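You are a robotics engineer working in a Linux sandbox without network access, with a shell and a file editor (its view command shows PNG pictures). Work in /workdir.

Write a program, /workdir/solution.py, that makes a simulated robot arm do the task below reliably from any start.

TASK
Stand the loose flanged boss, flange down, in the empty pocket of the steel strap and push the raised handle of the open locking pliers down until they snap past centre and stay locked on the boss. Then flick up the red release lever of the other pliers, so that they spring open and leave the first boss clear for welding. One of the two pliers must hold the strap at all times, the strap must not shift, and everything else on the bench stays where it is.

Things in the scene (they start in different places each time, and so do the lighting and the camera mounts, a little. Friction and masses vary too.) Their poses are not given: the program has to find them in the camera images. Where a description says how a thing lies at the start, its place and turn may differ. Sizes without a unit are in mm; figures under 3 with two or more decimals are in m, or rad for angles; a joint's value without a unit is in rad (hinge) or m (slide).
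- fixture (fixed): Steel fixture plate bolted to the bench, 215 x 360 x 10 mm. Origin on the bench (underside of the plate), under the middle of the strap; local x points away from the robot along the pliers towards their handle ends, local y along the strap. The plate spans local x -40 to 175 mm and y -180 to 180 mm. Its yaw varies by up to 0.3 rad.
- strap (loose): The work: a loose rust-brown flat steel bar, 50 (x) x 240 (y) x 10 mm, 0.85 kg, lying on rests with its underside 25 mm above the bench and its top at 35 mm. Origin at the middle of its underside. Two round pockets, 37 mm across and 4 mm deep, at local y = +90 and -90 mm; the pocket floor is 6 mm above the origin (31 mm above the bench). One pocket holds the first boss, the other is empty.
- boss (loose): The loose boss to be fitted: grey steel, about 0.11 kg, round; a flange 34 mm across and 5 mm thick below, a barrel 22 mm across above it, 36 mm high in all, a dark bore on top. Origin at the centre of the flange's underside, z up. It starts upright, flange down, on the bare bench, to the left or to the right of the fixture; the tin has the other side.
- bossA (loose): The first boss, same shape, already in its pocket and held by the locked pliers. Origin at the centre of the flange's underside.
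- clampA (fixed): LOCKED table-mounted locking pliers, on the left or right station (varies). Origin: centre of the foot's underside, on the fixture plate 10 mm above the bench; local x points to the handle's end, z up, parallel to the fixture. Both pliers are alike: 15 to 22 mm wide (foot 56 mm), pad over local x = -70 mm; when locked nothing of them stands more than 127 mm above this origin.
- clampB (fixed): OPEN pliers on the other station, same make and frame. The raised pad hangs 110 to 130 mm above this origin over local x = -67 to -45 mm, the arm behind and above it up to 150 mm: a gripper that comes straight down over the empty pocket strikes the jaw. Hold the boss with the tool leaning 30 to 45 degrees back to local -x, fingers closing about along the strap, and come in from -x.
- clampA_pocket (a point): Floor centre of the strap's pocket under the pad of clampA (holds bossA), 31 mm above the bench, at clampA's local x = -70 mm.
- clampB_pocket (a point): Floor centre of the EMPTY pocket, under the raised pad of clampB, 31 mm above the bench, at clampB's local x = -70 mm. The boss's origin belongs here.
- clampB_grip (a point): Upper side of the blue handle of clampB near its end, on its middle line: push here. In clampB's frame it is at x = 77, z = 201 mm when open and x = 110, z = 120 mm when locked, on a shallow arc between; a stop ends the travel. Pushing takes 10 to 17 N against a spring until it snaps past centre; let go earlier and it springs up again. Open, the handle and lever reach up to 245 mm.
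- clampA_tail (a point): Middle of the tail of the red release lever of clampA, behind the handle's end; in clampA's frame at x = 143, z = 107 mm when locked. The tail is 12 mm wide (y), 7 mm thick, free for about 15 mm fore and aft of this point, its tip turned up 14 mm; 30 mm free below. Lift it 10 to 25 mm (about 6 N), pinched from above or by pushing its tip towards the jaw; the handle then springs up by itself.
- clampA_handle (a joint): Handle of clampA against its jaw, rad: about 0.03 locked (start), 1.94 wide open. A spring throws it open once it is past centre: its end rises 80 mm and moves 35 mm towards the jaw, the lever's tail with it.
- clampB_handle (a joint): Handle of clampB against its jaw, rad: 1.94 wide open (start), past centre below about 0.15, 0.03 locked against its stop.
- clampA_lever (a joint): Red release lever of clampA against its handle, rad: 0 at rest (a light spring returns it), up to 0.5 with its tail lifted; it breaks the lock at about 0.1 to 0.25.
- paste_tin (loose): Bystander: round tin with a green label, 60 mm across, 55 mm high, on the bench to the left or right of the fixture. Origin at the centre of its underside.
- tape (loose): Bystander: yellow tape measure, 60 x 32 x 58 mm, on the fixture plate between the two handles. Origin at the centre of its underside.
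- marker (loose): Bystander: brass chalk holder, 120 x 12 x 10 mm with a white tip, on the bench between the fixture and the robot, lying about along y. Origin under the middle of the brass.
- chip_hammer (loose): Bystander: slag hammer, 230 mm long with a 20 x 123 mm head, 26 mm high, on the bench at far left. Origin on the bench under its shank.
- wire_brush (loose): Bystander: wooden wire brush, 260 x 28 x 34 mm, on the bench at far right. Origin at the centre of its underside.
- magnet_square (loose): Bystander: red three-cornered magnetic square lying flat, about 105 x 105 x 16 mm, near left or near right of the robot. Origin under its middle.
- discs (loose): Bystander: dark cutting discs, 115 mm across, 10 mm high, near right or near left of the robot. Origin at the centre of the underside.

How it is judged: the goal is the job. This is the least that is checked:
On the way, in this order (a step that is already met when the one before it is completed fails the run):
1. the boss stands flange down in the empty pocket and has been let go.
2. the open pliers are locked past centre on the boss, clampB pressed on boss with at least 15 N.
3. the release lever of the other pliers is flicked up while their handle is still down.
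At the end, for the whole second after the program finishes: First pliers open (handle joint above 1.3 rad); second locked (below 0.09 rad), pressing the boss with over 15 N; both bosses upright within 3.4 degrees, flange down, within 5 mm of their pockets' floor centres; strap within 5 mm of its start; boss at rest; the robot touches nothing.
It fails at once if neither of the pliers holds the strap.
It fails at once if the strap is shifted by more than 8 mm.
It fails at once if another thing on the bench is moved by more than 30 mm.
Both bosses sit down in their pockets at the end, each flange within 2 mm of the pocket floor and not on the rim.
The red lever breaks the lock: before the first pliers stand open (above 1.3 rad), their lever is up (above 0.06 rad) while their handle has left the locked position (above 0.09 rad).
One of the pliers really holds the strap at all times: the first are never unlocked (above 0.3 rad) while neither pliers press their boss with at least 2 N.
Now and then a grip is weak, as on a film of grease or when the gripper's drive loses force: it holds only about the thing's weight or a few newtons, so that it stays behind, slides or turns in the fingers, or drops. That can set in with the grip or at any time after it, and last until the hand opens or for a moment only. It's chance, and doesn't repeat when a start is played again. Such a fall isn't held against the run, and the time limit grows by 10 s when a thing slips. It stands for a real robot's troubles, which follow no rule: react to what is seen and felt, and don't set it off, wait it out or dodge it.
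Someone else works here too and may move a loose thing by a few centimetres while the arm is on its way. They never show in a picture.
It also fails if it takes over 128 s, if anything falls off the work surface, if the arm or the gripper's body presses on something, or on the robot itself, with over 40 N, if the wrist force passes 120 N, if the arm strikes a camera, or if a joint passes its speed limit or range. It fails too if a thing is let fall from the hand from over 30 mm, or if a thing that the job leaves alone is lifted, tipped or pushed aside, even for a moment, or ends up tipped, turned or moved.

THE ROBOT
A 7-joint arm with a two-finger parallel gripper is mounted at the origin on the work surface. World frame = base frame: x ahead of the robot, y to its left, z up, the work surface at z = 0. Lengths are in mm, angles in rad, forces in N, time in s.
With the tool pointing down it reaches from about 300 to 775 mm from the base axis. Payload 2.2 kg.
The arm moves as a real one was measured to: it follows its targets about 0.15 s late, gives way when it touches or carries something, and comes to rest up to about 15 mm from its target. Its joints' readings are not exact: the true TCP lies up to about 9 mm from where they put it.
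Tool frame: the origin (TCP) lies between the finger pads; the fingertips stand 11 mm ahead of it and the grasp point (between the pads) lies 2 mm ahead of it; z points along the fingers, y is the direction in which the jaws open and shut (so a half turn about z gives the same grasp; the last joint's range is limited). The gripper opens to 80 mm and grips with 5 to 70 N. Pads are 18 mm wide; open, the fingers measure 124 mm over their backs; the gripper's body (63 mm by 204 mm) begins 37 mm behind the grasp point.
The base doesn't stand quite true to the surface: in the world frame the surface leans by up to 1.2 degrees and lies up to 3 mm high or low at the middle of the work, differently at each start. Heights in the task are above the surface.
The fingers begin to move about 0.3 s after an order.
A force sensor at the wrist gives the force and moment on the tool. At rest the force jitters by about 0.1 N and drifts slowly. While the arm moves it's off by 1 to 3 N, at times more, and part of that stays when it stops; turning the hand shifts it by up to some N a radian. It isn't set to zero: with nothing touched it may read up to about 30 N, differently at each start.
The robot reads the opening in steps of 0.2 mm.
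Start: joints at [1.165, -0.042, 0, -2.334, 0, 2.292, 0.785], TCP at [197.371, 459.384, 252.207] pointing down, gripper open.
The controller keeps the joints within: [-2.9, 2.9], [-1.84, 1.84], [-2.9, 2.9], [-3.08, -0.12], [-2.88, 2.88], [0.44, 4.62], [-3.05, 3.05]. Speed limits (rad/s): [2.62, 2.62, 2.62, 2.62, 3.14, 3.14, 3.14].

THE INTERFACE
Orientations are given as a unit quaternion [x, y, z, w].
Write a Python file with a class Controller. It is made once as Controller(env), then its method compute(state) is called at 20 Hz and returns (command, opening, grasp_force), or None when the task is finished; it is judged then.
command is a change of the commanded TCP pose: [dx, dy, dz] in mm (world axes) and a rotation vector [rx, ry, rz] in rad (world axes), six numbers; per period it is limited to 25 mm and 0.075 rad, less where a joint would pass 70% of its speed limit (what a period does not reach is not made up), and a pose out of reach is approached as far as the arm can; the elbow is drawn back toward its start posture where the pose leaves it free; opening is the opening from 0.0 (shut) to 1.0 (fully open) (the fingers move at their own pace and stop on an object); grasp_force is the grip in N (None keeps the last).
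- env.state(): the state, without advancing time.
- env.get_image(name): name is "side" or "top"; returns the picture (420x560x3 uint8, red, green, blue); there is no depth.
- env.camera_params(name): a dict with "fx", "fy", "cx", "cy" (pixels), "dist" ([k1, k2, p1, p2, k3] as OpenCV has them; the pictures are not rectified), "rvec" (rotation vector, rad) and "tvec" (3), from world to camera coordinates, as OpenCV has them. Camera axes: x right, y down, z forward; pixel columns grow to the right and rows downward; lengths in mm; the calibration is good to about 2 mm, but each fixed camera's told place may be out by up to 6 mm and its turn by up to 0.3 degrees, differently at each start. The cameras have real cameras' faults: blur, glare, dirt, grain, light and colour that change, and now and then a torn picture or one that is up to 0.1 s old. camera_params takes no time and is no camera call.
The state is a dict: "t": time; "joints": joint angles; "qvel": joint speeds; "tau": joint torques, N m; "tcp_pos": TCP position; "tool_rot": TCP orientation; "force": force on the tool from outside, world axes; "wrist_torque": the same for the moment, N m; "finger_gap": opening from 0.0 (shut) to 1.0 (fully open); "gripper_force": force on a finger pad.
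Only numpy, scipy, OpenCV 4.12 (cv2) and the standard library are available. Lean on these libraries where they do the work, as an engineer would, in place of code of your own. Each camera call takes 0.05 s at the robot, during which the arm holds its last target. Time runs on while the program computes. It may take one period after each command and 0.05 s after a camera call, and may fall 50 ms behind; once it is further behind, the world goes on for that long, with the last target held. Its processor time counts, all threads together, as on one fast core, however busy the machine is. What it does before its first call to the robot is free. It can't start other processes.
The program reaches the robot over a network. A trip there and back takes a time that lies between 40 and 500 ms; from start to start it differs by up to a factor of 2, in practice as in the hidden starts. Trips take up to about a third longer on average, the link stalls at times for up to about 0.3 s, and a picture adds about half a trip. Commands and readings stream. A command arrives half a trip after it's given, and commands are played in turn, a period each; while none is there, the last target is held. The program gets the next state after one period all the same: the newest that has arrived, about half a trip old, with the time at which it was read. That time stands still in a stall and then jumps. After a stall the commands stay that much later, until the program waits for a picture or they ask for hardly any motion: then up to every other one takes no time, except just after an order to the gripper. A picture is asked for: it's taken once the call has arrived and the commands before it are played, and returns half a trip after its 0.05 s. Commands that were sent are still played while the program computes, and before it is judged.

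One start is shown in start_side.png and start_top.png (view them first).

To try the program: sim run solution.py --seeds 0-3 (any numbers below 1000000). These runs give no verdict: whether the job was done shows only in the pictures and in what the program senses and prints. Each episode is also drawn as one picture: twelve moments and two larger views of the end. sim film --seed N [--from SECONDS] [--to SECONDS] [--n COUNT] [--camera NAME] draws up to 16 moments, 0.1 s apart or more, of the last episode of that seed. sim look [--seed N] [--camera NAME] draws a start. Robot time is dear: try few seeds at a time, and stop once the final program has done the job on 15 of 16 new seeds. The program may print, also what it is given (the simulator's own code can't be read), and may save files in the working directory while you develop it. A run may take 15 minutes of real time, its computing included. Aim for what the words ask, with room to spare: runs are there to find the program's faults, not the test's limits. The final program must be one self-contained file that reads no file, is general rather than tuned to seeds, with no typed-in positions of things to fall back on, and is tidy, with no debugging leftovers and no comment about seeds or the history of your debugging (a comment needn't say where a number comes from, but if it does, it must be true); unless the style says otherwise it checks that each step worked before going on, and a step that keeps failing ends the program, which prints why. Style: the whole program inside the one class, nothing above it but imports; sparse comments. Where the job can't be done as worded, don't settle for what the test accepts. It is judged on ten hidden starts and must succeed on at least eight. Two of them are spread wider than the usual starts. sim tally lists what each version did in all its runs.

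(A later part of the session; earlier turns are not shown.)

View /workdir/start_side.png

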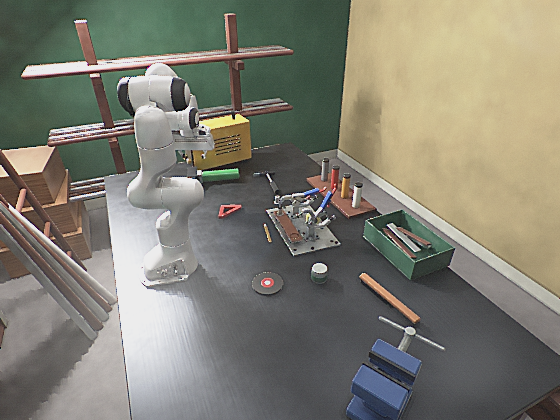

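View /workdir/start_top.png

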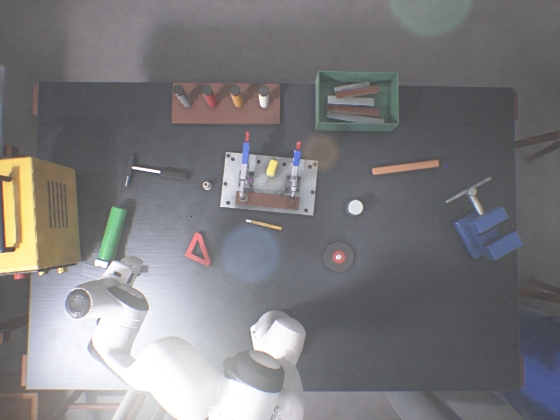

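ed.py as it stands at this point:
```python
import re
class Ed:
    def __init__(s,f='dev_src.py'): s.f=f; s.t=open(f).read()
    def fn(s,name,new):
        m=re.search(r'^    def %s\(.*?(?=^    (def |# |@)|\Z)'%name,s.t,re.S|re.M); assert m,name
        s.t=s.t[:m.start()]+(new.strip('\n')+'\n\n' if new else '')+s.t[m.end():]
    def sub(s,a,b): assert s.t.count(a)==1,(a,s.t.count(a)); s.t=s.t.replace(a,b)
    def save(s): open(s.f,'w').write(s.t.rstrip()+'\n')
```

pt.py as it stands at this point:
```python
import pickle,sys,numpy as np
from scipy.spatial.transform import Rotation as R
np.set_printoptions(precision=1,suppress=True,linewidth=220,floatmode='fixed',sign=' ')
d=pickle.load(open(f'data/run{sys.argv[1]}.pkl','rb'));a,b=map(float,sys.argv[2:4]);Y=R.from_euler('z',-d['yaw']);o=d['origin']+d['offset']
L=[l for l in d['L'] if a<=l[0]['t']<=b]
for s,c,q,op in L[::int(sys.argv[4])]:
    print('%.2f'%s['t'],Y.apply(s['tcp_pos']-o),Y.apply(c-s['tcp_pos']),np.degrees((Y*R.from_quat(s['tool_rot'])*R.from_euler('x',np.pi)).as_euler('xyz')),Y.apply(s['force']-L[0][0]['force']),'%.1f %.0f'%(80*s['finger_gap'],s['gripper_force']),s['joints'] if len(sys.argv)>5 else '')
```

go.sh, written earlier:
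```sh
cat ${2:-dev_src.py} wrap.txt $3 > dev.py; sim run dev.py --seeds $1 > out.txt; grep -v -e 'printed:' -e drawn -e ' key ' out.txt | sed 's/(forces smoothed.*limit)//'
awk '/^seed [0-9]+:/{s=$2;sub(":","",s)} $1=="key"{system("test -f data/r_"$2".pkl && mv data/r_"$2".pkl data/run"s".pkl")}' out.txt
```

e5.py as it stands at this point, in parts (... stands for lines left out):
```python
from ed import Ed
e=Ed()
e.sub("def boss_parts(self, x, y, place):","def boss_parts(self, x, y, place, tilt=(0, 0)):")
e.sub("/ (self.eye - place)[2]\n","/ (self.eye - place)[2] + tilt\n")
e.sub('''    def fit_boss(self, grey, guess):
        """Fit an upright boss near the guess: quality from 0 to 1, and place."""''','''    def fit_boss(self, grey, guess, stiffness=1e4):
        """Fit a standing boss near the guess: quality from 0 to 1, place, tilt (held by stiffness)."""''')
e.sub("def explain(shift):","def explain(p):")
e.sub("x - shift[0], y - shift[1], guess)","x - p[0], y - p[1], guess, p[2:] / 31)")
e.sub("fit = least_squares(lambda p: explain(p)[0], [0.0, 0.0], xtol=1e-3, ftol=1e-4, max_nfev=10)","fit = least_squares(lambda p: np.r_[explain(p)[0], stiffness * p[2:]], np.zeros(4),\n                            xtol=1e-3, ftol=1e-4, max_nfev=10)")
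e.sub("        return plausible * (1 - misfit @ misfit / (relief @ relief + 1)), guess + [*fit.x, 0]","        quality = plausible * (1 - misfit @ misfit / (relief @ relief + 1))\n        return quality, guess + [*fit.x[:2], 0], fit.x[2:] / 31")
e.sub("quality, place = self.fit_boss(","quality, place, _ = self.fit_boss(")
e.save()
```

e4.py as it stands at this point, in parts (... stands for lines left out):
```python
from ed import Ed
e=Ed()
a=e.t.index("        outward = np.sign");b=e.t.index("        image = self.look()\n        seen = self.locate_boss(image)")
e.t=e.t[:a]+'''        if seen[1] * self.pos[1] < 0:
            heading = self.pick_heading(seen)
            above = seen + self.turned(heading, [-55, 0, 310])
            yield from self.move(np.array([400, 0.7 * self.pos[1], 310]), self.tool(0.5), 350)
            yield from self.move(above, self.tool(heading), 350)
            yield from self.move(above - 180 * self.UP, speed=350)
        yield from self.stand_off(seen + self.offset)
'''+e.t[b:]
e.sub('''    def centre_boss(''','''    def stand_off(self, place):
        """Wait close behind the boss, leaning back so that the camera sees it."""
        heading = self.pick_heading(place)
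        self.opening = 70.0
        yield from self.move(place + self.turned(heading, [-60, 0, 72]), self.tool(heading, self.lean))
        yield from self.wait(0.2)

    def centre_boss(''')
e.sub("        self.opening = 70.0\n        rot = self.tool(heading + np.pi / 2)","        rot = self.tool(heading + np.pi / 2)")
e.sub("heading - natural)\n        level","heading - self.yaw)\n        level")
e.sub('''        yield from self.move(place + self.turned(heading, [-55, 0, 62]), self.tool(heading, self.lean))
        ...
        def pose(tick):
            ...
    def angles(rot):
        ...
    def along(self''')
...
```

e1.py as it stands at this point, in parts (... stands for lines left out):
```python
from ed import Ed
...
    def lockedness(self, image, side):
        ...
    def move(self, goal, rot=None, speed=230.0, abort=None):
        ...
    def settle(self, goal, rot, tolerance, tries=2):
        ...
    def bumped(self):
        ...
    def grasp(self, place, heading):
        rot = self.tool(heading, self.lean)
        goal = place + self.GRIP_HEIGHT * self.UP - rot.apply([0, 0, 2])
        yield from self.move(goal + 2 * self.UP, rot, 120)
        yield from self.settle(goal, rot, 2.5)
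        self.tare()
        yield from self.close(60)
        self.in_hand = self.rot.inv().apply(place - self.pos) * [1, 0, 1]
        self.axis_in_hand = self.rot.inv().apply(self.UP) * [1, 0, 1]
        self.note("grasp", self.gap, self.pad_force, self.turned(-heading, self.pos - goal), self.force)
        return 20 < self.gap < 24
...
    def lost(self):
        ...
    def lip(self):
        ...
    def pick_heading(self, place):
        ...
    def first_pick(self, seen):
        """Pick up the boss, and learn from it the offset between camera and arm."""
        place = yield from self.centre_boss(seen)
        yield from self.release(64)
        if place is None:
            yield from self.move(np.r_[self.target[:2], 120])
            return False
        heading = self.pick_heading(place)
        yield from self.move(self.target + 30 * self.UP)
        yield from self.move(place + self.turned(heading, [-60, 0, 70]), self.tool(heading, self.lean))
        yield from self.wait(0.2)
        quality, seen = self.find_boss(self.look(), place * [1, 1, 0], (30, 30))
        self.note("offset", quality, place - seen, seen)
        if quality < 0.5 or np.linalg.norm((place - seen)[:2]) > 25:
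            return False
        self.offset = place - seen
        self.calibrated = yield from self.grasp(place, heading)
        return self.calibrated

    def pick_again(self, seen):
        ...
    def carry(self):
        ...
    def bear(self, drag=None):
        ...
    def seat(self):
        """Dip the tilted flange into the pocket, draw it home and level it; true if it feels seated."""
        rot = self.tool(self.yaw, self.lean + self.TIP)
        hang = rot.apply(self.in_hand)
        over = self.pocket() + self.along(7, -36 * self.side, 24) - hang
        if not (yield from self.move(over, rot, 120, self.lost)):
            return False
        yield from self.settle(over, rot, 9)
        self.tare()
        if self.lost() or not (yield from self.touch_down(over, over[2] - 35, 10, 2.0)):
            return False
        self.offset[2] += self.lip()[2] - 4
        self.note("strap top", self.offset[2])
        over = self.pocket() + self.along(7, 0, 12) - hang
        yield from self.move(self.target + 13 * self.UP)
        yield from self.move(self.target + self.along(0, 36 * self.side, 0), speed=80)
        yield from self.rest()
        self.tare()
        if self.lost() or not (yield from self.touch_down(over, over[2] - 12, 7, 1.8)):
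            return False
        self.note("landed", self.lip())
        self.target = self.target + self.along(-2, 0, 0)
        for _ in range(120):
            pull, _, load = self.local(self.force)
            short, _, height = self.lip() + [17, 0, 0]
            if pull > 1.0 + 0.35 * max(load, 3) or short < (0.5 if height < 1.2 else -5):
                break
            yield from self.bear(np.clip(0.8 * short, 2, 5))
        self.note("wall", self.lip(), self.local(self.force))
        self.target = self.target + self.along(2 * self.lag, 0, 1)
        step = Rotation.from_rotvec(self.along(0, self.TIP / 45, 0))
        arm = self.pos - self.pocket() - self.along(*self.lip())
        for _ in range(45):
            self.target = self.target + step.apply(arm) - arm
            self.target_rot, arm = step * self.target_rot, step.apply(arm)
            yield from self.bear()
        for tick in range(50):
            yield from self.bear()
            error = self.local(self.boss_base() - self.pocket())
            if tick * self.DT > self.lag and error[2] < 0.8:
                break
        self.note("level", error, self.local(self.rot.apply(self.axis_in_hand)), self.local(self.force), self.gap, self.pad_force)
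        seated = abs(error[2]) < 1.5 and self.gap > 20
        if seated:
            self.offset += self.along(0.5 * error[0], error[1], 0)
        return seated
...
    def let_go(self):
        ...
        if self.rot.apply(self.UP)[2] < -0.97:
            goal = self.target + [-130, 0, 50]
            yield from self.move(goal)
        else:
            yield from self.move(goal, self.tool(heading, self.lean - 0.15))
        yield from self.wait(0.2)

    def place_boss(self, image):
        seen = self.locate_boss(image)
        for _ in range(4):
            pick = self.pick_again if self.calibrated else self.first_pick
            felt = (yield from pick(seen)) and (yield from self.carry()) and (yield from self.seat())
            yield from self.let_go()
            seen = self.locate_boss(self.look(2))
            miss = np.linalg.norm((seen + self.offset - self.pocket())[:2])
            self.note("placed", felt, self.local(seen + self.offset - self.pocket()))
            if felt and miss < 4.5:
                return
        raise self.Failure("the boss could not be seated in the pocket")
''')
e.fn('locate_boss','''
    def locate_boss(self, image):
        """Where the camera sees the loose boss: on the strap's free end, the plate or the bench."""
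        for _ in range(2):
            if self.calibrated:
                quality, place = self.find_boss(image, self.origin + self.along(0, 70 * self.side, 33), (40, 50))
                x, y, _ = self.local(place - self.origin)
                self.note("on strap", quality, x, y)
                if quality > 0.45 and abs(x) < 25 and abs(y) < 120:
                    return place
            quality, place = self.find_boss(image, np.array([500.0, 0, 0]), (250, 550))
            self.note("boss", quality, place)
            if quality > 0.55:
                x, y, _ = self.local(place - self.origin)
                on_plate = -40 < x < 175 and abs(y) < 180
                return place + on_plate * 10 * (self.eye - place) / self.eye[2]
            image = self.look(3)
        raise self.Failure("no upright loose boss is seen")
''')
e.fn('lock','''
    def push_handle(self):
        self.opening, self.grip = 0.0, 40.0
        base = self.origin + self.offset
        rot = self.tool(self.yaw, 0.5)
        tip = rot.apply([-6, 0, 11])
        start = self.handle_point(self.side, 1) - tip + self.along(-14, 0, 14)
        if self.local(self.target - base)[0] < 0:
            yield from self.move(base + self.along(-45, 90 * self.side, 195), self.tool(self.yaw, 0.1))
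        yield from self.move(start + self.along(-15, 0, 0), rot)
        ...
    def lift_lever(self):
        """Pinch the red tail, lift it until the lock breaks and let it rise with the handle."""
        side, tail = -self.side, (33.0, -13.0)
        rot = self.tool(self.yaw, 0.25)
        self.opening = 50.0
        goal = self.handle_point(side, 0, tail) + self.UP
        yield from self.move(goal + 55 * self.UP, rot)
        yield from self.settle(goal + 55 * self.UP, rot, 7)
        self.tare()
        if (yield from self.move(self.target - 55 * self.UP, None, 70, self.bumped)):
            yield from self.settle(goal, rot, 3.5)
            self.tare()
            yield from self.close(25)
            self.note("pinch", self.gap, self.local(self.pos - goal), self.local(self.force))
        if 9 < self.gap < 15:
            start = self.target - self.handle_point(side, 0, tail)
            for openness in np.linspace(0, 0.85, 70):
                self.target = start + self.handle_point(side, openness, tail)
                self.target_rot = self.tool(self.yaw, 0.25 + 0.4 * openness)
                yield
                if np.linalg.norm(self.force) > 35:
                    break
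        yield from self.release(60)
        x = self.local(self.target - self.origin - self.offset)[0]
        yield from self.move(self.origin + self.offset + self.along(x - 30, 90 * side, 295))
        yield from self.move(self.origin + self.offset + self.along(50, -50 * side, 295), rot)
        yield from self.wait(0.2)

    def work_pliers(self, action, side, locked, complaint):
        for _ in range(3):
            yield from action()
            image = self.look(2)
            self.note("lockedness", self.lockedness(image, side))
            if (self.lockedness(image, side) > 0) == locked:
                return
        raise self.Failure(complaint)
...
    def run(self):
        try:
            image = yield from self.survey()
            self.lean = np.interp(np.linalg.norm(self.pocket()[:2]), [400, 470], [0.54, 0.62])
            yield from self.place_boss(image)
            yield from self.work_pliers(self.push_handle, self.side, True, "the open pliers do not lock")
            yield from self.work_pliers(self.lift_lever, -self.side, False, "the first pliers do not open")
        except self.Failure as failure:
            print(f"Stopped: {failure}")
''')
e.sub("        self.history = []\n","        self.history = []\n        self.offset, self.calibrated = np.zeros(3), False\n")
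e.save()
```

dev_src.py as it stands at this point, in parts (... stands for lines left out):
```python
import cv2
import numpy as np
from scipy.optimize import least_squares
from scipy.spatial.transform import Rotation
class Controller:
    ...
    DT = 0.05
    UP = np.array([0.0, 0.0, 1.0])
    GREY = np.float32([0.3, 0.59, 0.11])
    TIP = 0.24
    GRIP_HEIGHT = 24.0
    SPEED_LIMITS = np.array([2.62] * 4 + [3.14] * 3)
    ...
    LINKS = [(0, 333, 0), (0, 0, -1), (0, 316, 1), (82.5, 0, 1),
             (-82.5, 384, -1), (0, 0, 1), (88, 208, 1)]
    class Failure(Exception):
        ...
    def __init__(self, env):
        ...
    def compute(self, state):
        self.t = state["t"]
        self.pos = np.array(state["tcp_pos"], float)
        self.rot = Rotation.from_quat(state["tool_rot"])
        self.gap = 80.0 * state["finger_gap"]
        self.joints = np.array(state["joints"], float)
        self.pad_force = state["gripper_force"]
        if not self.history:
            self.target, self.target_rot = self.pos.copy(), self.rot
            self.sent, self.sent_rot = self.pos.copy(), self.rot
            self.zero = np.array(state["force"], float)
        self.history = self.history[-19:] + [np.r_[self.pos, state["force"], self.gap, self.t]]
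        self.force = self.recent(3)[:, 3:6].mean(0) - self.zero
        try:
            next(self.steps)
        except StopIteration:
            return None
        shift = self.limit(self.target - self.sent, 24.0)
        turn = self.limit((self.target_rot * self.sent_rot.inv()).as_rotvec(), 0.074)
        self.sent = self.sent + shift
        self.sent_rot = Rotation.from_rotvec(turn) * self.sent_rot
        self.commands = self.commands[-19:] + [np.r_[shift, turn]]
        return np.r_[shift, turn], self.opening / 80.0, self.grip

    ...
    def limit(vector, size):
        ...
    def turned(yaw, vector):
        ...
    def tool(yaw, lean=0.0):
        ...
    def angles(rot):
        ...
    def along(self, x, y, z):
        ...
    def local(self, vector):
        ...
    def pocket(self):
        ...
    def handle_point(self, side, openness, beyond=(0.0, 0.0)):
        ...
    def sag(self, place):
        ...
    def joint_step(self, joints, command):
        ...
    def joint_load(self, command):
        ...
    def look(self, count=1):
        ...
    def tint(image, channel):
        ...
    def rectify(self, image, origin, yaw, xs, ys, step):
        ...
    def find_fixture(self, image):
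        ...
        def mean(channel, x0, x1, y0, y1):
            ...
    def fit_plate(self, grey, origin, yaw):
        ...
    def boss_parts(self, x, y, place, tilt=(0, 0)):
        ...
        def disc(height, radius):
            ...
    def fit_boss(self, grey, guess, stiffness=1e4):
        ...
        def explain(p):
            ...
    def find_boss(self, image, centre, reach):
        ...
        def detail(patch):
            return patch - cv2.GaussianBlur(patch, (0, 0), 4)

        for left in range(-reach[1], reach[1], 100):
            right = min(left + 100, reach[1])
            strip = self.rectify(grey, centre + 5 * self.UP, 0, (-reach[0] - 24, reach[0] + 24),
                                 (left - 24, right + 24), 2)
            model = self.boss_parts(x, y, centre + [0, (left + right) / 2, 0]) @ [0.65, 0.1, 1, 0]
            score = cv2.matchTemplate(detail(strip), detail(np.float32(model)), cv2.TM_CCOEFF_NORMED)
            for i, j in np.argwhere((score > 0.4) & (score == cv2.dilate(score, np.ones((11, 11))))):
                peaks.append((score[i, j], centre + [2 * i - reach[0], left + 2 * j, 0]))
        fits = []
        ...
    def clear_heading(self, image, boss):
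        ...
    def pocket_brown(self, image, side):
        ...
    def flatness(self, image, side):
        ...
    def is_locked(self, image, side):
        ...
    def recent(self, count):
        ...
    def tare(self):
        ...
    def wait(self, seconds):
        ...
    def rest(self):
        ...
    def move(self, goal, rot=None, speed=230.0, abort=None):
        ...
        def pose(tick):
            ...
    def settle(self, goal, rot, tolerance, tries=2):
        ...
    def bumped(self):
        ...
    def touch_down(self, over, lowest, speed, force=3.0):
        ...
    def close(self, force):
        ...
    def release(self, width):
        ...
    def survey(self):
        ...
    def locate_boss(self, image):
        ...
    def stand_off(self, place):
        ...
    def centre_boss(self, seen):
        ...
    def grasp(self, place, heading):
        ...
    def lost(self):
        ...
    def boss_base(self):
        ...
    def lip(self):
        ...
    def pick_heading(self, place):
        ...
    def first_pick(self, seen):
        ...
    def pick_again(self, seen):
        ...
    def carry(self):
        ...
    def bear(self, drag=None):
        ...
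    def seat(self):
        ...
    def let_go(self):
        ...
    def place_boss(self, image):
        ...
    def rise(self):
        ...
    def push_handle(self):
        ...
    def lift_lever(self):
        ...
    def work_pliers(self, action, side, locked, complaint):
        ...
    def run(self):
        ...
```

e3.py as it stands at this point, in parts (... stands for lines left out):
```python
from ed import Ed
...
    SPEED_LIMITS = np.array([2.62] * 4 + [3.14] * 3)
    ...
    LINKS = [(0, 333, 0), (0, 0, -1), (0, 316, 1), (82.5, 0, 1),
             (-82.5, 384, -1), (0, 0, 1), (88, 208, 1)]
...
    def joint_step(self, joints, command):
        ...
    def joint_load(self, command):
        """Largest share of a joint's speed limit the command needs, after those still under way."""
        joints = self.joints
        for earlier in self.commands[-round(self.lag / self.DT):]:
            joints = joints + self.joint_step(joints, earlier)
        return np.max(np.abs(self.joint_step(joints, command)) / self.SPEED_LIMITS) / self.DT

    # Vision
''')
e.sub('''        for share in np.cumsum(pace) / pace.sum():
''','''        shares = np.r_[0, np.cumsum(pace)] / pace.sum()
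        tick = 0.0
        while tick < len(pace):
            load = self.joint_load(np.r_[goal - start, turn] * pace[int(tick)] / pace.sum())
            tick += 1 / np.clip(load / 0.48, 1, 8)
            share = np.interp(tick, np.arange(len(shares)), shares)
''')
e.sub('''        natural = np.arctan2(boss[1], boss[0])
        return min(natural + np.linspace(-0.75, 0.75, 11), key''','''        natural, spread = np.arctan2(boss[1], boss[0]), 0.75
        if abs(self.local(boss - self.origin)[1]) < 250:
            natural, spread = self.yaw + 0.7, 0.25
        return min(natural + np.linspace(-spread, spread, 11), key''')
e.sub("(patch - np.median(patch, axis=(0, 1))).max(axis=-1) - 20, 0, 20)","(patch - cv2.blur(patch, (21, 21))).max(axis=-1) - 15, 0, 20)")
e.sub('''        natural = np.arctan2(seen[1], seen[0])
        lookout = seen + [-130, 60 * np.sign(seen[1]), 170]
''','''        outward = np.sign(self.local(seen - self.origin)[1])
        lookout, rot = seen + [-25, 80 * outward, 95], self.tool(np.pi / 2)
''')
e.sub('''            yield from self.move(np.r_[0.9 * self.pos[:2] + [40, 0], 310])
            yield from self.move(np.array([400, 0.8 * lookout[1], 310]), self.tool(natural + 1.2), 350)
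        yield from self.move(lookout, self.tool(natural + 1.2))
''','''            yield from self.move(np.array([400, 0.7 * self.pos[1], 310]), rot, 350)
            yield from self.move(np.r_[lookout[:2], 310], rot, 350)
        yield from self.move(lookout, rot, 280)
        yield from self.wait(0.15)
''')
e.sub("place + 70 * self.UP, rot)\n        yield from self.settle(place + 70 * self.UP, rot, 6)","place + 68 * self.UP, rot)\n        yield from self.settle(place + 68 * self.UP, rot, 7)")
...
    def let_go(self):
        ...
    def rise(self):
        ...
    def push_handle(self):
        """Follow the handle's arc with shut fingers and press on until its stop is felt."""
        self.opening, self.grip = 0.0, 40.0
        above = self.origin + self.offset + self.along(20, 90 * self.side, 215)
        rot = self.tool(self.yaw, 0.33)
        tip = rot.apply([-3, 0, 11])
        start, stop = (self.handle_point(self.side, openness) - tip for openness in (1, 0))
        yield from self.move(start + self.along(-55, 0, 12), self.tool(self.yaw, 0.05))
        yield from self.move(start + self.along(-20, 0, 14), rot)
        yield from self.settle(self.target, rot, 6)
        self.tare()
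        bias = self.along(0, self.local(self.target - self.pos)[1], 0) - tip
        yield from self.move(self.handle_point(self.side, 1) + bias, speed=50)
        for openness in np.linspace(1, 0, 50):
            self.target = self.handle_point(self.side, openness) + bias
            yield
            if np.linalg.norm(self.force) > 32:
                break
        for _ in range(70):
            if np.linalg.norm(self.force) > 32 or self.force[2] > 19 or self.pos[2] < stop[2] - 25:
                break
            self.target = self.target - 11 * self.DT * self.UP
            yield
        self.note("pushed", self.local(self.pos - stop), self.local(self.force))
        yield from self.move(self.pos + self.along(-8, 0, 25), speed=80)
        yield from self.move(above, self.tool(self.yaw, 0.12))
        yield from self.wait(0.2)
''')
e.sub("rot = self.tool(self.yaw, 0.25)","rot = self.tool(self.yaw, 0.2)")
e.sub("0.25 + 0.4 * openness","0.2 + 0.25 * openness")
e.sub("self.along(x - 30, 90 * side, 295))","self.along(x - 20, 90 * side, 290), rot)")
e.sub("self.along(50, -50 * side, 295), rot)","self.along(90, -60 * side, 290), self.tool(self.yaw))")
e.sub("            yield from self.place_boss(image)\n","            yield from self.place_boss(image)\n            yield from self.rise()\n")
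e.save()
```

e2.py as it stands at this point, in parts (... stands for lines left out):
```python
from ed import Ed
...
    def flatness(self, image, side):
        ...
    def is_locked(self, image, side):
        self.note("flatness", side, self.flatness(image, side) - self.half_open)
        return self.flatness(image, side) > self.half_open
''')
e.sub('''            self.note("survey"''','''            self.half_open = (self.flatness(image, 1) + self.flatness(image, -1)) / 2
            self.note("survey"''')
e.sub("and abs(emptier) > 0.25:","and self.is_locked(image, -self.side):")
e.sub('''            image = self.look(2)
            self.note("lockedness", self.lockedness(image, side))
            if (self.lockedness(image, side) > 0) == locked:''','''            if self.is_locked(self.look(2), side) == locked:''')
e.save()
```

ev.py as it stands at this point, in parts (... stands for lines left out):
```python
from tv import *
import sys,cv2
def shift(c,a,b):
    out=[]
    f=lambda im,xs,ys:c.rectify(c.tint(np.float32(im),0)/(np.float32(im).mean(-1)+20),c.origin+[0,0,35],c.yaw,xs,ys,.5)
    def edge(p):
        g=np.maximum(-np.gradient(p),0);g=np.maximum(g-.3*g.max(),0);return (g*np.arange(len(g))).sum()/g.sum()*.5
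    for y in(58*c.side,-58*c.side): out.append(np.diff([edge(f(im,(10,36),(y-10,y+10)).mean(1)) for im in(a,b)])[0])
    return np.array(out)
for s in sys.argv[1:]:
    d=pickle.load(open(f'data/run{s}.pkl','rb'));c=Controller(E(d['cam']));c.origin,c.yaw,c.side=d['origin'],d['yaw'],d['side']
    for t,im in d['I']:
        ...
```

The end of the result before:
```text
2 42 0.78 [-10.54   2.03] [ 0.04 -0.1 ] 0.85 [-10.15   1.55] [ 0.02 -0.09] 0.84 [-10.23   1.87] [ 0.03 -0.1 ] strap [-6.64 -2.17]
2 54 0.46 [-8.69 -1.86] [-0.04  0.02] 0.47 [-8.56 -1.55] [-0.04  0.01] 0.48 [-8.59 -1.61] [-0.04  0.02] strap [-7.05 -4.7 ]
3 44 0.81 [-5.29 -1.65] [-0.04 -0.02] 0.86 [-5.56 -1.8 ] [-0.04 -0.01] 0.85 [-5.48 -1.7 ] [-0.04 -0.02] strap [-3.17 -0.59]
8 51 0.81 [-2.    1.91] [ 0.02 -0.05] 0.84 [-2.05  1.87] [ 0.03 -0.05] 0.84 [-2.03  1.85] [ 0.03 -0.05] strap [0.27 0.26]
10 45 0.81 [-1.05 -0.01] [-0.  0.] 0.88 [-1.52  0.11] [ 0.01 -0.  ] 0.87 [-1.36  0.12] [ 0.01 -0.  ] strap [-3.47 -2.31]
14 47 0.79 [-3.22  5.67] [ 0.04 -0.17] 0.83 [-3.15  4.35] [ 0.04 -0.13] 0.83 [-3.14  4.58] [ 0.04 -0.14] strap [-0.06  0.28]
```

```bash
cd /workdir; cat > e6.py <<'E'
from ed import Ed
e=Ed()
e.sub("def boss_parts(self, x, y, place, tilt=(0, 0)):","def boss_parts(self, x, y, place):")
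e.sub("/ (self.eye - place)[2] + tilt\n","/ (self.eye - place)[2]\n")
e.sub('''    def fit_boss(self, grey, guess, stiffness=1e4):
        """Fit a standing boss near the guess: quality from 0 to 1, place, tilt (held by stiffness)."""''','''    def fit_boss(self, grey, guess):
        """Fit an upright boss near the guess: quality from 0 to 1, and place."""''')
e.sub("x - p[0], y - p[1], guess, p[2:] / 31)","x - p[0], y - p[1], guess)")
e.sub("fit = least_squares(lambda p: np.r_[explain(p)[0], stiffness * p[2:]], np.zeros(4),\n                            xtol=1e-3, ftol=1e-4, max_nfev=10)","fit = least_squares(lambda p: explain(p)[0], [0.0, 0.0], xtol=1e-3, ftol=1e-4, max_nfev=10)")
e.sub("return quality, guess + [*fit.x[:2], 0], fit.x[2:] / 31","return quality, guess + [*fit.x, 0]")
e.sub("quality, place, _ = self.fit_boss(","quality, place = self.fit_boss(")

e.fn('locate_boss','''
    def locate_boss(self, image):
        """Where the camera sees the loose boss: on the strap's free end, the plate or the bench."""
        for attempt in range(4):
            if self.calibrated:
                end = self.origin + self.along(0, 70 * self.side, 33)
                quality, place = self.find_boss(image, end, (40, 50))
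                x, y, _ = self.local(place - self.origin)
                self.note("on strap", quality, x, y)
                if quality > 0.45 and abs(x) < 25 and abs(y) < 120:
                    return place
            quality, place = self.find_boss(image, np.array([500.0, 0, 0]), (250, 550))
            self.note("boss", quality, place)
            if quality > 0.55:
                x, y, _ = self.local(place - self.origin)
                on_plate = -40 < x < 175 and abs(y) < 180
                return place + on_plate * 10 * (self.eye - place) / self.eye[2]
            if attempt < 2 and np.linalg.norm(self.target[:2]) > 400:
                yield from self.move(self.target - self.limit(self.target * [1, 1, 0], 50))
            yield from self.wait(0.2 + attempt)
            image = self.look(3)
        raise self.Failure("no upright loose boss is seen")
''')
e.sub('''                peaks.append((score[i, j], centre + [2 * i - reach[0], left + 2 * j, 0]))
''','''                place = centre + [2 * i - reach[0], left + 2 * j, 0]
                if not self.among_pliers(place):
                    peaks.append((score[i, j], place))
''')
e.sub('''    def sag(''','''    def among_pliers(self, place):
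        x, y, _ = self.local(place - self.origin)
        return abs(y) < 190 and 35 < x < 185 or np.hypot(x, y + 90 * self.side) < 35

    def sag(''')
e.sub('''        image = self.look()
        seen = self.locate_boss(image)''','''        image = self.look()
        seen = yield from self.locate_boss(image)''')
e.sub('''        quality, seen = self.find_boss(self.look(), place * [1, 1, 0], (30, 30))
        self.note("offset", quality, place - seen, seen)
        if quality < 0.5 or np''','''        seen = yield from self.locate_boss(self.look(3))
        self.note("offset", place - seen)
        if np''')
e.sub('''        self.opening = 70.0
        yield from self.move(place + self.turned(heading, [-60, 0, 72]),''','''        back = np.interp(heading - np.arctan2(place[1], place[0]), [0.4, 1.0], [60, 110])
        self.opening = 70.0
        yield from self.move(place + self.turned(heading, [-back, 0, 72]),''')
e.sub('''        self.in_hand = self.rot''','''        yield from self.wait(0.15)
        self.weakened = False
        self.in_hand = self.rot''')
e.sub('''        self.pad_force = state["gripper_force"]
''','''        self.pad_force = state["gripper_force"]
''')
e.sub("self.gap, self.t]]\n","self.gap, self.t, self.pad_force]]\n        self.weakened |= self.recent(3)[:, 8].max() < 0.75 * self.grip or self.gap < 20\n")
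e.sub("self.offset, self.calibrated = np.zeros(3), False","self.offset, self.calibrated, self.weakened = np.zeros(3), False, False")
e.fn('carry','''
    def set_down(self, place):
        """Stand the boss on a flat spot, to be gripped afresh."""
        self.note("SET DOWN", self.gap, self.pad_force)
        over = place - self.target_rot.apply(self.in_hand)
        if (yield from self.move(np.r_[over[:2], self.target[2]], None, 120, self.lost)):
            yield from self.rest()
            self.tare()
            yield from self.touch_down(over, over[2] - 6, 16, 1.8)

    def carry(self, askew):
        """Bring the boss along the front of the fixture, low where the arm has room to fold."""
        base, stood = self.origin + self.offset, self.boss_base()
        lane, height = (-63, 60) if self.local(base)[0] > 425 else (-45, 80)
        x, y, z = self.local(self.pos - base)
        yield from self.move(base + self.along(x, y, max(height, z + 22)), speed=100)
        yield from self.wait(self.lag - 0.2)
        if self.weakened:
            yield from self.set_down(stood)
            return False
        path = [(x, y, 80)]
        if z < 45:
            path = [(min(x, lane), y, height), (lane, 54 * self.side, height), (-45, 54 * self.side, 84)]
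        for point in path:
            goal = base + self.along(*point)
            if not (yield from self.move(goal, self.tool(self.yaw, self.lean), 200, self.lost)):
                return False
        if self.weakened or askew:
            yield from self.set_down(base + self.along(0, 50 * self.side, 35))
            return False
        return True
''')
e.sub('''            if pull > 1.0 + 0.35 * max(load, 3) or''','''            if pull > 1.0 + 0.33 * max(load, 3) or''')
e.sub("seated = abs(error[2]) < 1.5 and self.gap > 20","seated = abs(error[2]) < 1.5 and not self.weakened")
e.sub("self.along(0.5 * error[0], error[1], 0)","self.along(error[0], error[1], 0)")
e.fn('place_boss','''
    def place_boss(self, image):
        seen = yield from self.locate_boss(image)
        miss = np.inf
        for _ in range(6):
            pick = self.pick_again if self.calibrated else self.first_pick
            # Left partly over the pocket, the boss may stand tilted.
            felt = (yield from pick(seen)) and (yield from self.carry(miss < 6)) and (yield from self.seat())
            yield from self.let_go()
            seen = yield from self.locate_boss(self.look(2))
            miss = np.linalg.norm((seen + self.offset - self.pocket())[:2])
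            self.note("placed", felt, self.local(seen + self.offset - self.pocket()))
            if felt and miss < 6:
                return
        raise self.Failure("the boss could not be seated in the pocket")
''')
e.fn('is_locked','''
    def pliers_state(self, image, side):
        """True if locked, False if open, None if the handle is not seen properly."""
        excess = self.flatness(image, side) - self.half_open
        self.note("flatness", side, excess)
        return bool(excess > 0) if 2 < abs(excess) < 32 else None
''')
e.sub("self.is_locked(image, -self.side)","self.pliers_state(image, -self.side)")
e.sub("        above = self.origin + self.offset + self.along(20, 90 * self.side, 215)\n","")
e.sub('''        yield from self.move(above, self.tool(self.yaw, 0.12))
        yield from self.wait(0.2)
''','''        yield from self.move(start + self.along(-75, 0, -10), self.tool(self.yaw, 0.05))
''')
e.sub('''self.along(90, -60 * side, 290), self.tool(self.yaw))
        yield from self.wait(0.2)
''','''self.along(110, 45 * side, 285), self.tool(self.yaw))
''')
e.fn('work_pliers','''
    def inspect_pliers(self):
        """States of the second and the first pliers, seen with the arm drawn back."""
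        base = self.origin + self.offset
        for attempt in range(3):
            x = np.clip(450 - self.local(base)[0], -70, 10) - 20 * attempt
            yield from self.move(base + self.along(x, 0, 210), self.tool(self.yaw), 280)
            yield from self.wait(0.2)
            image = self.look(1 + attempt)
            states = [self.pliers_state(image, side) for side in (self.side, -self.side)]
            if None not in states:
                return states
        raise self.Failure("the handles of the pliers cannot be made out")

    def swap_pliers(self):
        """The first pliers are only released once the second are seen locked."""
        second_locked = False
        for _ in range(6):
            yield from self.lift_lever() if second_locked else self.push_handle()
            second_locked, first_locked = yield from self.inspect_pliers()
            if second_locked and not first_locked:
                return
        raise self.Failure("the first pliers do not open" if second_locked else "the open pliers do not lock")
''')
a=e.t.index("            yield from self.work_pliers(self.push");b=e.t.index("        except self.Failure")
e.t=e.t[:a]+"            yield from self.swap_pliers()\n"+e.t[b:]
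e.sub("self.close(25)","self.close(32)")
e.save()
E
python3 e6.py; python3 - <<'E'
s=open('/workdir/ev.py').read()
s=s[:s.index("    for t,im in d['I']")]+"""    im=[im for t,im in d['I'] if c.find_boss(np.float32(im),c.pocket(),(20,20))[0]>.55]
    L=d['L'];q=np.array([l[0]['joints'] for l in L]);t=np.array([l[0]['t'] for l in L]);g=np.array([l[0]['finger_gap']*80 for l in L])
    print(s,'strap',shift(c,d['I'][0][1],im[-1]) if im else None,'qmin',q.min(0),'qmax',q.max(0))
"""
open('/workdir/ev.py','w').write(s)
E
bash go.sh 11-13 | grep -v -e squeeze; python3 ev.py 11 12 13
```

```text
seed 11: ran (90.14 s, 0.72 s of it while the program computed)
  peaks : {'wrist_N': 28.09, 'joint_speed': 0.69}
    0.0 survey [407.47 -71.27   0.  ] -0.13 40.53 0.42 -0.86 0.64
    2.0 flatness 1 14.0
    2.0 boss 0.0 [414.61 242.52   0.  ]
    2.8 boss 0.74 [414.46 242.73   0.  ]
    7.9 boss 0.78 [414.49 242.82   0.  ]
    13.1 RESYNC [ 16.28 -16.44  -7.12]
    18.7 bench -0.5 0.66
    28.0 boss 0.89 [404.98 237.53   0.  ]
    28.0 offset [12.71  4.88 -0.5 ]
    35.5 grasp 20.88 59.99 [-0.44  0.43  0.44] [-0.32  0.05  0.56]
    44.7 strap top 1.87
    49.7 landed [-9.05 -0.01  0.51]
    53.1 wall [-16.57  -1.98   0.11] [ 0.74 -0.15  4.82]
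    56.0 level [-0.7  -2.07  0.73] [-0.01  0.03  1.  ] [ 1.47 -0.36  4.14] 20.88 59.99
    57.8 on strap 0.76 -1.88 -90.14
    57.8 placed True [-1.88 -0.14  2.  ]
    70.6 pushed [-4.86  1.56  0.66] [-9.3   2.15 19.57]
    73.2 flatness -1 14.0
    73.2 flatness 1 13.0
    80.5 pinch 11.77 [0.95 1.01 0.69] [-0.03 -0.21 -0.16]
    87.2 flatness -1 14.0
    87.2 flatness 1 -20.0
seed 12: ran (74.96 s, 0.42 s of it while the program computed)
  peaks : {'wrist_N': 27.02, 'joint_speed': 0.68}
    0.0 survey [430.02  -5.46   0.  ] 0.04 48.48 0.34 1.12 0.58
    1.7 flatness -1 12.5
    1.7 boss 0.84 [427.4  397.75   0.  ]
    3.5 boss 0.82 [427.44 397.79   0.  ]
    11.4 bench 2.24 1.16
    19.6 boss 0.85 [426.48 399.7    0.  ]
    19.6 offset [3.58 1.55 2.24]
    25.1 grasp 20.88 59.98 [1.34 0.98 2.42] [-0.22 -0.03  0.19]
    33.1 strap top 4.17
    38.2 landed [-7.83  0.51  0.68]
    41.8 wall [-16.52   1.43  -0.5 ] [0.81 0.06 4.12]
    44.6 level [-1.87  1.94 -0.12] [ 0. -0.  1.] [ 1.27 -0.01  3.25] 20.88 59.99
    46.2 on strap 0.71 -3.32 90.84
    46.2 placed True [-3.32  0.84  2.  ]
    57.5 pushed [-5.24 -1.46  1.35] [-9.92 -1.24 19.03]
    60.0 flatness 1 12.5
    60.0 flatness -1 12.5
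    65.7 pinch 11.58 [-2.98 -4.26 -0.87] [ 0.63 -3.59 -1.45]
    72.3 flatness 1 12.5
    72.3 flatness -1 -14.5
seed 13: ran (85.7 s, 0.52 s of it while the program computed)
  peaks : {'wrist_N': 26.88, 'joint_speed': 0.69}; upsets: ['boss was moved 32 mm at 3.8 s']
    0.0 survey [439.96   0.93   0.  ] 0.2 47.54 0.29 0.83 0.7
    2.3 flatness -1 13.5
    2.3 boss 0.85 [458.5  249.72   0.  ]
    4.8 boss 0.82 [441.87 222.79   0.  ]
    9.5 RESYNC [ 21.89 -21.88  -0.64]
    14.8 bench 5.41 0.45
    24.2 boss 0.88 [442.77 223.02   0.  ]
    24.2 offset [ 1.43 -0.56  5.41]
    31.6 grasp 20.88 59.91 [-0.21 -0.09  0.75] [-0.03 -0.42  0.06]
    39.6 strap top 10.36
    44.2 landed [-11.47   0.01   1.19]
    47.6 wall [-15.72   1.31   0.4 ] [2.32 0.23 3.77]
    50.7 level [2.34 1.62 0.31] [0.01 0.   1.  ] [1.98 0.08 2.78] 20.69 60.0
    52.3 on strap 0.63 -1.81 89.51
    52.3 placed True [-1.81 -0.49  2.  ]
    65.9 pushed [-5.8  -0.5  -7.56] [-8.79 -0.25 17.35]
    68.5 flatness 1 13.5
    68.5 flatness -1 13.5
    75.9 pinch 11.77 [-0.68 -4.54  0.95] [-1.29 -3.21 -0.12]
    82.7 flatness 1 11.5
    82.7 flatness -1 -19.5
3 run
11 strap [-0.47 -0.26] qmin [-0.78 -0.29 -0.69 -2.99 -2.18  2.18 -0.74] qmax [ 1.47  0.66  0.98 -2.01  0.81  4.23  3.01]
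12 strap [-0.08  0.06] qmin [-0.22 -0.28 -0.78 -2.95 -0.9   2.19 -1.18] qmax [ 1.88  0.77  0.82 -1.97  0.59  4.23  1.71]
13 strap [ 0.63 -0.12] qmin [-0.48 -0.33 -0.9  -2.98 -1.99  2.15 -0.93] qmax [ 1.79  0.73  0.87 -1.89  0.53  4.25  3.02]
```

```bash
cd /workdir; python3 pt.py 13 2 10 7 j; python3 pt.py 13 20 40 10 j; python3 pt.py 13 66 71 8 j; python3 pt.py 13 80 84 6 j
```

```text
2.33 [-149.2  498.7  240.6] [ 0.9 -1.4 -1.0] [-0.0  0.1 55.1] [ 0.0  0.0  0.0] 79.9 0 [ 1.2 -0.0  0.0 -2.3  0.0  2.3  0.8]
2.75 [-149.2  498.7  240.6] [ 28.5 -44.7 -32.8] [-0.0  0.1 55.1] [ 0.2  0.0  0.2] 79.9 0 [ 1.2 -0.0  0.0 -2.3  0.0  2.3  0.8]
3.10 [-148.2  496.5  238.9] [ 63.7 -99.4 -72.9] [  0.0   0.2  54.9] [-1.4  1.4  1.3] 79.9 0 [ 1.2 -0.0 -0.0 -2.3 -0.0  2.3  0.8]
3.47 [-111.4  446.0  196.4] [ 54.3 -91.8 -61.9] [-0.2 -4.9 42.5] [ 1.3  1.7  0.1] 70.0 0 [ 1.1 -0.0 -0.1 -2.5 -0.0  2.5  0.9]
3.70 [-97.6 420.7 178.8] [ 59.3 -96.0 -65.9] [-0.4 -8.9 34.8] [-1.9  1.9 -1.6] 70.0 0 [ 1.1 -0.0 -0.1 -2.6 -0.1  2.7  1.0]
4.15 [-61.1 352.8 136.6] [ 41.9 -58.0 -45.7] [ -1.7 -17.9  17.6] [ 1.5  0.3 -1.3] 70.0 0 [ 0.9  0.0 -0.2 -2.7 -0.7  3.0  1.7]
4.52 [-44.0 320.1 117.5] [ 48.9 -63.2 -54.4] [ -1.7 -22.7   8.4] [ 0.4 -0.8  0.1] 70.0 0 [ 0.9  0.1 -0.3 -2.6 -1.2  3.0  2.3]
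4.84 [-29.2 297.4  96.8] [ 35.4 -42.6 -35.2] [ -0.9 -26.3   0.7] [-1.1  0.9 -0.3] 70.0 0 [ 0.9  0.2 -0.4 -2.5 -1.6  3.0  2.8]
5.97 [-12.2 272.5  68.4] [ 24.2 -23.6  -7.4] [ -0.7 -28.6  -7.1] [ 0.2  0.3 -0.1] 70.0 0 [ 0.3  0.3  0.2 -2.5 -1.9  2.9  3.0]
6.32 [-11.3 271.8  68.8] [ 27.7 -27.3  -8.3] [ -1.2 -29.0  -5.7] [ 0.1  0.9 -0.5] 70.0 0 [ 0.3  0.3  0.2 -2.5 -1.9  2.9  3.0]
6.61 [ -4.5 264.1  74.4] [ 27.1 -25.9 -14.6] [ -1.2 -26.1   8.6] [ 0.1  0.2 -0.6] 70.0 0 [ 0.2  0.3  0.2 -2.4 -2.0  3.0  2.8]
7.01 [   5.7  260.1   67.7] [ 24.2 -29.4  -8.6] [ -0.0 -20.6  26.7] [ 1.6 -2.0 -0.5] 70.0 0 [ 0.3  0.4  0.1 -2.4 -1.6  3.2  2.1]
7.35 [   6.5  264.9   67.4] [ 30.9 -41.8  -9.2] [  0.1 -19.2  35.0] [-0.4 -1.4  0.5] 70.0 0 [ 0.1  0.4  0.3 -2.5 -1.2  3.2  1.5]
7.70 [  10.0  251.4   66.0] [ 32.6 -33.7  -8.4] [ -1.5 -13.3  55.5] [ 0.8 -0.7 -0.5] 70.0 0 [-0.4  0.5  0.7 -2.5 -0.9  3.0  0.8]
8.07 [  18.0  246.9   65.3] [ 24.7 -29.3  -7.6] [-2.8 -6.9 83.2] [-0.3 -0.3  0.1] 70.0 0 [-0.5  0.5  0.9 -2.5 -0.8  2.8  0.2]
8.39 [  22.0  244.9   63.5] [ 20.7 -27.3  -5.9] [ -3.5  -3.2 102.8] [ 0.1  0.7  0.2] 70.0 0 [-0.5  0.5  0.9 -2.4 -0.8  2.7 -0.1]
8.76 [  22.2  244.0   57.9] [ 20.5 -26.3  -0.2] [ -2.3  -2.1 106.5] [-0.0 -0.5  0.4] 70.0 0 [-0.4  0.5  0.8 -2.4 -0.8  2.7 -0.2]
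9.12 [  24.1  243.3   58.9] [ 18.6 -25.7  -1.3] [ -1.8  -1.2 106.7] [ 0.2 -0.5  0.5] 70.0 0 [-0.3  0.5  0.7 -2.4 -0.7  2.7 -0.3]
9.46 [  25.6  243.5   58.4] [ 17.1 -25.8  -0.7] [ -1.7  -1.2 106.7] [ 0.4 -0.3  0.3] 70.0 0 [-0.2  0.4  0.6 -2.4 -0.6  2.7 -0.3]
9.80 [  25.7  243.4   58.3] [ 13.6 -20.6  -0.6] [ -1.7  -1.1 106.7] [ 0.1 -0.4  0.4] 70.0 0 [-0.1  0.4  0.6 -2.4 -0.5  2.8 -0.4]
20.05 [  43.6  215.3   24.2] [-0.9  2.3 -3.1] [-1.7 -0.3 43.4] [ 0.0  0.0  0.0] 64.0 0 [ 0.7  0.5 -0.2 -2.4  0.2  2.8  0.1]
20.57 [  42.7  215.7   24.9] [ 0.0  2.0 -3.9] [-1.6 -0.6 27.9] [ 0.7 -1.1 -1.2] 59.2 0 [ 0.7  0.5 -0.2 -2.4  0.3  2.8  0.4]
21.02 [  42.5  215.7   24.3] [ 0.2  2.0 -3.3] [-1.5 -0.5 27.3] [ 0.1 -1.4  2.6] 21.4 15 [ 0.7  0.5 -0.2 -2.4  0.2  2.8  0.4]
21.51 [  42.7  215.7   24.3] [ 0.0  2.0 -3.2] [-1.4 -0.4 27.3] [ 0.0 -1.5  2.2] 21.4 15 [ 0.7  0.5 -0.2 -2.4  0.2  2.8  0.4]
22.07 [  42.8  215.6   24.3] [-0.1  2.0 -3.2] [-1.3 -0.4 27.2] [-0.4 -1.3  2.6] 21.4 15 [ 0.7  0.5 -0.2 -2.4  0.2  2.8  0.5]
22.51 [  42.4  215.8   23.6] [  0.3   1.9  22.4] [-1.3 -0.3 27.2] [ 0.5 -1.2 -0.2] 59.4 0 [ 0.6  0.5 -0.1 -2.4  0.1  2.8  0.5]
22.96 [  42.1  215.7   23.1] [-16.4   9.7  33.2] [-1.2 -0.2 27.2] [ 0.7 -0.9 -0.7] 64.0 0 [ 0.6  0.5 -0.1 -2.4  0.1  2.8  0.5]
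23.57 [  48.6  218.6   53.6] [-48.1  18.3  10.3] [-1.1 -1.1 26.7] [ 0.5 -1.2  0.1] 64.0 0 [ 0.6  0.4 -0.1 -2.4  0.1  2.8  0.5]
24.06 [  18.9  225.5   54.7] [-28.7  16.0  12.3] [ -2.0 -12.7   6.4] [ 1.6 -1.3 -2.9] 70.0 0 [ 0.8  0.3 -0.3 -2.6  0.1  3.1  1.0]
27.06 [-13.6 239.0  69.8] [ 30.7  -9.6 -24.9] [ -2.6 -31.6 -21.8] [ 0.4 -1.1 -0.7] 70.0 0 [ 1.8  0.6 -0.9 -2.7  0.5  3.3  1.5]
27.46 [-13.2 238.7  69.9] [ 57.2 -21.4 -47.2] [ -2.6 -31.7 -22.0] [ 0.2 -0.6 -0.2] 70.0 0 [ 1.8  0.6 -0.9 -2.7  0.5  3.3  1.5]
28.03 [  28.0  216.6   39.5] [ 15.9   0.7 -16.8] [ -2.9 -31.5 -22.4] [ 1.1  0.1 -1.3] 70.0 0 [ 1.5  0.7 -0.7 -2.6  0.4  3.4  1.5]
28.56 [  39.6  213.7   28.2] [ 4.3  3.6 -5.4] [ -2.9 -31.7 -22.3] [ 0.1 -0.9 -0.7] 70.0 0 [ 1.4  0.7 -0.7 -2.6  0.4  3.4  1.5]
29.04 [  39.3  214.7   27.8] [  8.9   6.1 -12.4] [ -2.8 -31.6 -22.4] [ 0.4 -1.3 -0.8] 70.0 0 [ 1.4  0.7 -0.7 -2.6  0.4  3.4  1.5]
29.52 [  40.3  216.4   27.3] [  8.0   4.4 -11.9] [ -1.7 -32.1 -23.1] [ 0.1 -1.6 -0.6] 70.0 0 [ 1.4  0.7 -0.7 -2.6  0.4  3.4  1.5]
30.01 [  43.6  217.2   21.4] [ 4.7  3.6 -6.0] [ -0.2 -33.1 -24.2] [ 0.3 -1.0 -0.4] 70.0 0 [ 1.4  0.7 -0.7 -2.5  0.4  3.4  1.6]
30.55 [  43.6  217.2   21.4] [ 4.7  3.5 -6.1] [ -0.2 -33.1 -24.2] [ 0.1 -1.1 -0.7] 70.0 0 [ 1.4  0.7 -0.7 -2.5  0.4  3.4  1.6]
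31.05 [  43.6  217.2   21.4] [ 4.7  3.5 -6.1] [ -0.2 -33.1 -24.2] [ 0.4 -1.2 -0.7] 45.4 0 [ 1.4  0.7 -0.7 -2.5  0.4  3.4  1.6]
31.51 [  43.7  217.3   21.5] [ 4.6  3.4 -6.1] [ -0.2 -33.1 -24.2] [ 0.4 -1.2 -0.3] 20.9 60 [ 1.4  0.7 -0.7 -2.5  0.4  3.4  1.6]
31.98 [  43.7  217.3   21.5] [  0.8   0.6  26.2] [ -0.2 -33.1 -24.2] [ 0.2 -1.4 -0.6] 20.9 60 [ 1.4  0.7 -0.7 -2.5  0.4  3.4  1.6]
32.52 [  48.7  215.9   29.4] [-5.0  1.5 25.7] [  0.4 -34.0 -24.7] [ 1.3 -0.9 -1.5] 20.9 60 [ 1.4  0.7 -0.7 -2.5  0.4  3.4  1.6]
32.97 [  46.1  216.7   55.7] [-31.8   0.7  -0.7] [  2.1 -35.0 -25.9] [-0.1 -0.9 -1.7] 20.9 60 [ 1.5  0.7 -0.7 -2.6  0.4  3.4  1.6]
33.55 [  44.3  215.4   55.2] [-105.4    1.9   -0.2] [  1.8 -34.9 -25.6] [ 1.9 -1.3 -1.4] 21.6 10 [ 1.5  0.7 -0.7 -2.6  0.4  3.4  1.6]
34.04 [-26.9 212.8  50.1] [-38.4 -48.8   5.0] [ -2.1 -33.2  -9.7] [ 0.5 -1.4 -2.0] 20.7 60 [ 1.5  0.6 -0.7 -2.8  0.2  3.6  1.5]
34.50 [-66.8 208.8  53.8] [   1.5 -140.3    1.3] [ -2.7 -32.1   0.2] [-0.0  0.5 -1.7] 20.7 60 [ 1.4  0.5 -0.6 -2.9  0.1  3.8  1.3]
35.02 [-65.8 114.1  56.8] [ 14.0 -61.7  16.3] [ -2.3 -31.6  -0.2] [ 0.5 -0.1 -0.4] 20.7 60 [ 1.0  0.5 -0.7 -3.0 -0.2  3.9  1.2]
35.52 [-68.6  47.7  59.3] [ 46.9   4.7  17.7] [ -1.5 -31.4  -0.5] [-0.1 -1.1 -1.0] 20.7 60 [ 0.7  0.5 -0.7 -3.0 -0.4  4.0  1.2]
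36.05 [-43.5  50.2  82.4] [41.6  2.2 -6.9] [ -1.0 -33.9   0.1] [ 0.6 -1.4 -1.6] 20.7 60 [ 0.8  0.4 -0.8 -2.9 -0.5  3.9  1.2]
36.52 [-9.4 53.0 81.5] [ 7.6 -0.6 -6.1] [ -1.4 -43.4   0.8] [ 1.0 -1.2 -3.4] 20.7 60 [ 0.7  0.6 -0.7 -2.8 -0.3  4.2  1.2]
37.01 [-5.8 50.9 71.8] [ 3.9  1.5  3.6] [ -1.3 -44.6   0.8] [-0.1 -1.0 -2.4] 20.7 60 [ 0.6  0.6 -0.5 -2.8 -0.3  4.2  1.1]
37.51 [-3.9 51.4 73.2] [ 3.2  1.5 -2.8] [ -1.0 -45.3   0.8] [ 0.2 -1.2 -2.3] 20.7 60 [ 0.5  0.6 -0.5 -2.8 -0.3  4.2  1.0]
38.03 [-3.9 51.9 71.6] [ 3.9  1.2 -6.2] [ -0.9 -45.5   0.7] [ 0.2 -1.0 -2.3] 20.7 60 [ 0.4  0.6 -0.4 -2.8 -0.2  4.2  1.0]
38.50 [-4.1 52.5 68.3] [ 5.1  0.7 -7.9] [ -0.8 -45.4   0.6] [-0.2 -1.1 -1.9] 20.7 60 [ 0.4  0.6 -0.3 -2.8 -0.2  4.2  0.9]
38.98 [-3.5 53.0 66.0] [  5.3   0.0 -10.6] [ -0.7 -45.5   0.5] [ 0.3 -1.5 -2.0] 20.7 60 [ 0.3  0.6 -0.2 -2.8 -0.2  4.2  0.9]
39.53 [-2.4 53.0 64.2] [  4.6  -0.2 -13.8] [ -0.6 -45.6   0.4] [-0.3 -1.1  0.9] 20.7 60 [ 0.3  0.6 -0.2 -2.8 -0.2  4.2  0.9]
66.00 [ 173.5   89.5  133.8] [  4.9   2.4 -27.2] [ -1.8 -18.1   1.2] [ 0.0  0.0  0.0] 0.4 10 [ 0.2  0.4 -0.0 -2.2 -0.0  2.9  0.8]
66.42 [ 173.5   89.5  133.4] [-2.0  1.1  1.2] [ -1.8 -18.3   1.2] [-1.5  0.1  3.2] 0.4 11 [ 0.2  0.4 -0.0 -2.2 -0.0  2.9  0.8]
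66.83 [ 173.5   89.5  133.1] [-7.9  0.0 25.1] [ -1.8 -18.5   1.2] [-3.0  0.3  5.5] 0.4 13 [ 0.2  0.4 -0.0 -2.2 -0.0  2.9  0.8]
67.15 [ 173.3   89.4  135.2] [-50.2   0.3  47.7] [ -1.8 -18.6   1.2] [  3.9   0.9 -14.2] 0.4 3 [ 0.2  0.4 -0.0 -2.2 -0.0  2.9  0.8]
67.60 [ 174.5   87.0  157.4] [-103.2    3.0   55.0] [ -1.7 -20.0   0.9] [  8.9  -0.1 -18.0] 0.4 0 [ 0.2  0.3 -0.0 -2.2 -0.0  2.9  0.8]
68.02 [ 147.5   86.8  172.0] [-118.4  -58.7   38.7] [ -1.7 -14.7   0.6] [ 10.6   0.4 -19.8] 0.4 0 [ 0.2  0.2 -0.0 -2.3 -0.0  2.8  0.8]
68.43 [  78.9   87.2  218.0] [-68.9 -87.2  -8.0] [-1.7 -4.2  0.3] [  7.9  -0.7 -17.1] 0.4 0 [ 0.2  0.0 -0.0 -2.4 -0.0  2.4  0.8]
69.62 [ 13.8  -3.5 213.2] [ 41.9 -16.8 -11.5] [-1.2 -0.5 -0.1] [  8.6   0.2 -18.5] 0.4 0 [ 0.1 -0.1 -0.1 -2.5 -0.0  2.4  0.6]
70.08 [ 13.8  -3.5 213.2] [123.1 -52.7 -26.3] [-1.2 -0.5 -0.1] [  8.1   0.4 -18.6] 0.4 0 [ 0.1 -0.1 -0.1 -2.5 -0.0  2.4  0.6]
70.51 [ 70.2 -32.3 210.3] [137.7 -55.5 -36.3] [-1.7 -4.0  0.2] [ 10.3  -0.2 -18.5] 31.7 0 [ 0.1  0.0 -0.1 -2.4 -0.0  2.5  0.6]
70.94 [159.0 -72.6 190.1] [ 54.0 -17.4 -17.1] [-2.0 -8.3  0.2] [  9.5  -0.7 -18.3] 49.9 0 [ 0.0  0.3 -0.1 -2.1  0.1  2.5  0.5]
80.04 [192.7 -94.9 205.9] [-1.0  6.3  3.8] [ -1.2 -21.6   0.2] [ 0.0  0.0  0.0] 11.8 32 [-0.2  0.3  0.1 -2.1  0.2  2.8  0.4]
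80.31 [191.4 -94.8 210.0] [ 0.4  6.2 -0.3] [ -1.3 -22.1   0.2] [ 3.0  1.5  1.1] 13.3 0 [-0.2  0.3  0.1 -2.1  0.2  2.8  0.4]
80.69 [193.1 -92.2 213.5] [-9.2  3.1 27.5] [ -1.3 -22.5   0.4] [ 2.6  1.9  2.4] 49.5 0 [-0.2  0.3  0.1 -2.1  0.2  2.8  0.4]
80.96 [193.2 -92.4 214.6] [-20.4   2.5  70.9] [ -1.4 -22.6   0.4] [ 1.6  2.3  4.0] 60.0 0 [-0.2  0.3  0.1 -2.1  0.2  2.8  0.4]
81.28 [193.6 -92.5 221.2] [-36.6  13.2  67.6] [ -1.5 -22.9   0.5] [ 2.9  1.9  0.1] 60.0 0 [-0.2  0.3  0.1 -2.1  0.2  2.8  0.4]
81.52 [186.9 -93.0 255.8] [-72.5  44.8  29.5] [ -1.2 -18.7   1.7] [ 4.5  0.4  0.6] 60.0 0 [-0.2  0.2  0.1 -2.0  0.1  2.6  0.4]
81.84 [172.1 -91.3 297.3] [-78.8  53.8 -24.8] [ -0.8 -13.0   1.8] [ 3.4  2.1  2.0] 60.0 0 [-0.2  0.2  0.1 -2.0  0.1  2.4  0.4]
82.10 [156.2 -75.3 287.6] [-121.2   64.1  -58.9] [-0.2 -7.7  1.8] [ 3.6  0.6 -0.1] 60.0 0 [-0.1  0.2  0.1 -2.0  0.0  2.3  0.5]
82.38 [121.3 -47.5 288.3] [-111.3   47.5  -78.3] [-0.1 -1.3  1.9] [ 3.5  2.3  2.0] 60.0 0 [-0.1  0.1  0.1 -2.0 -0.0  2.2  0.5]
```

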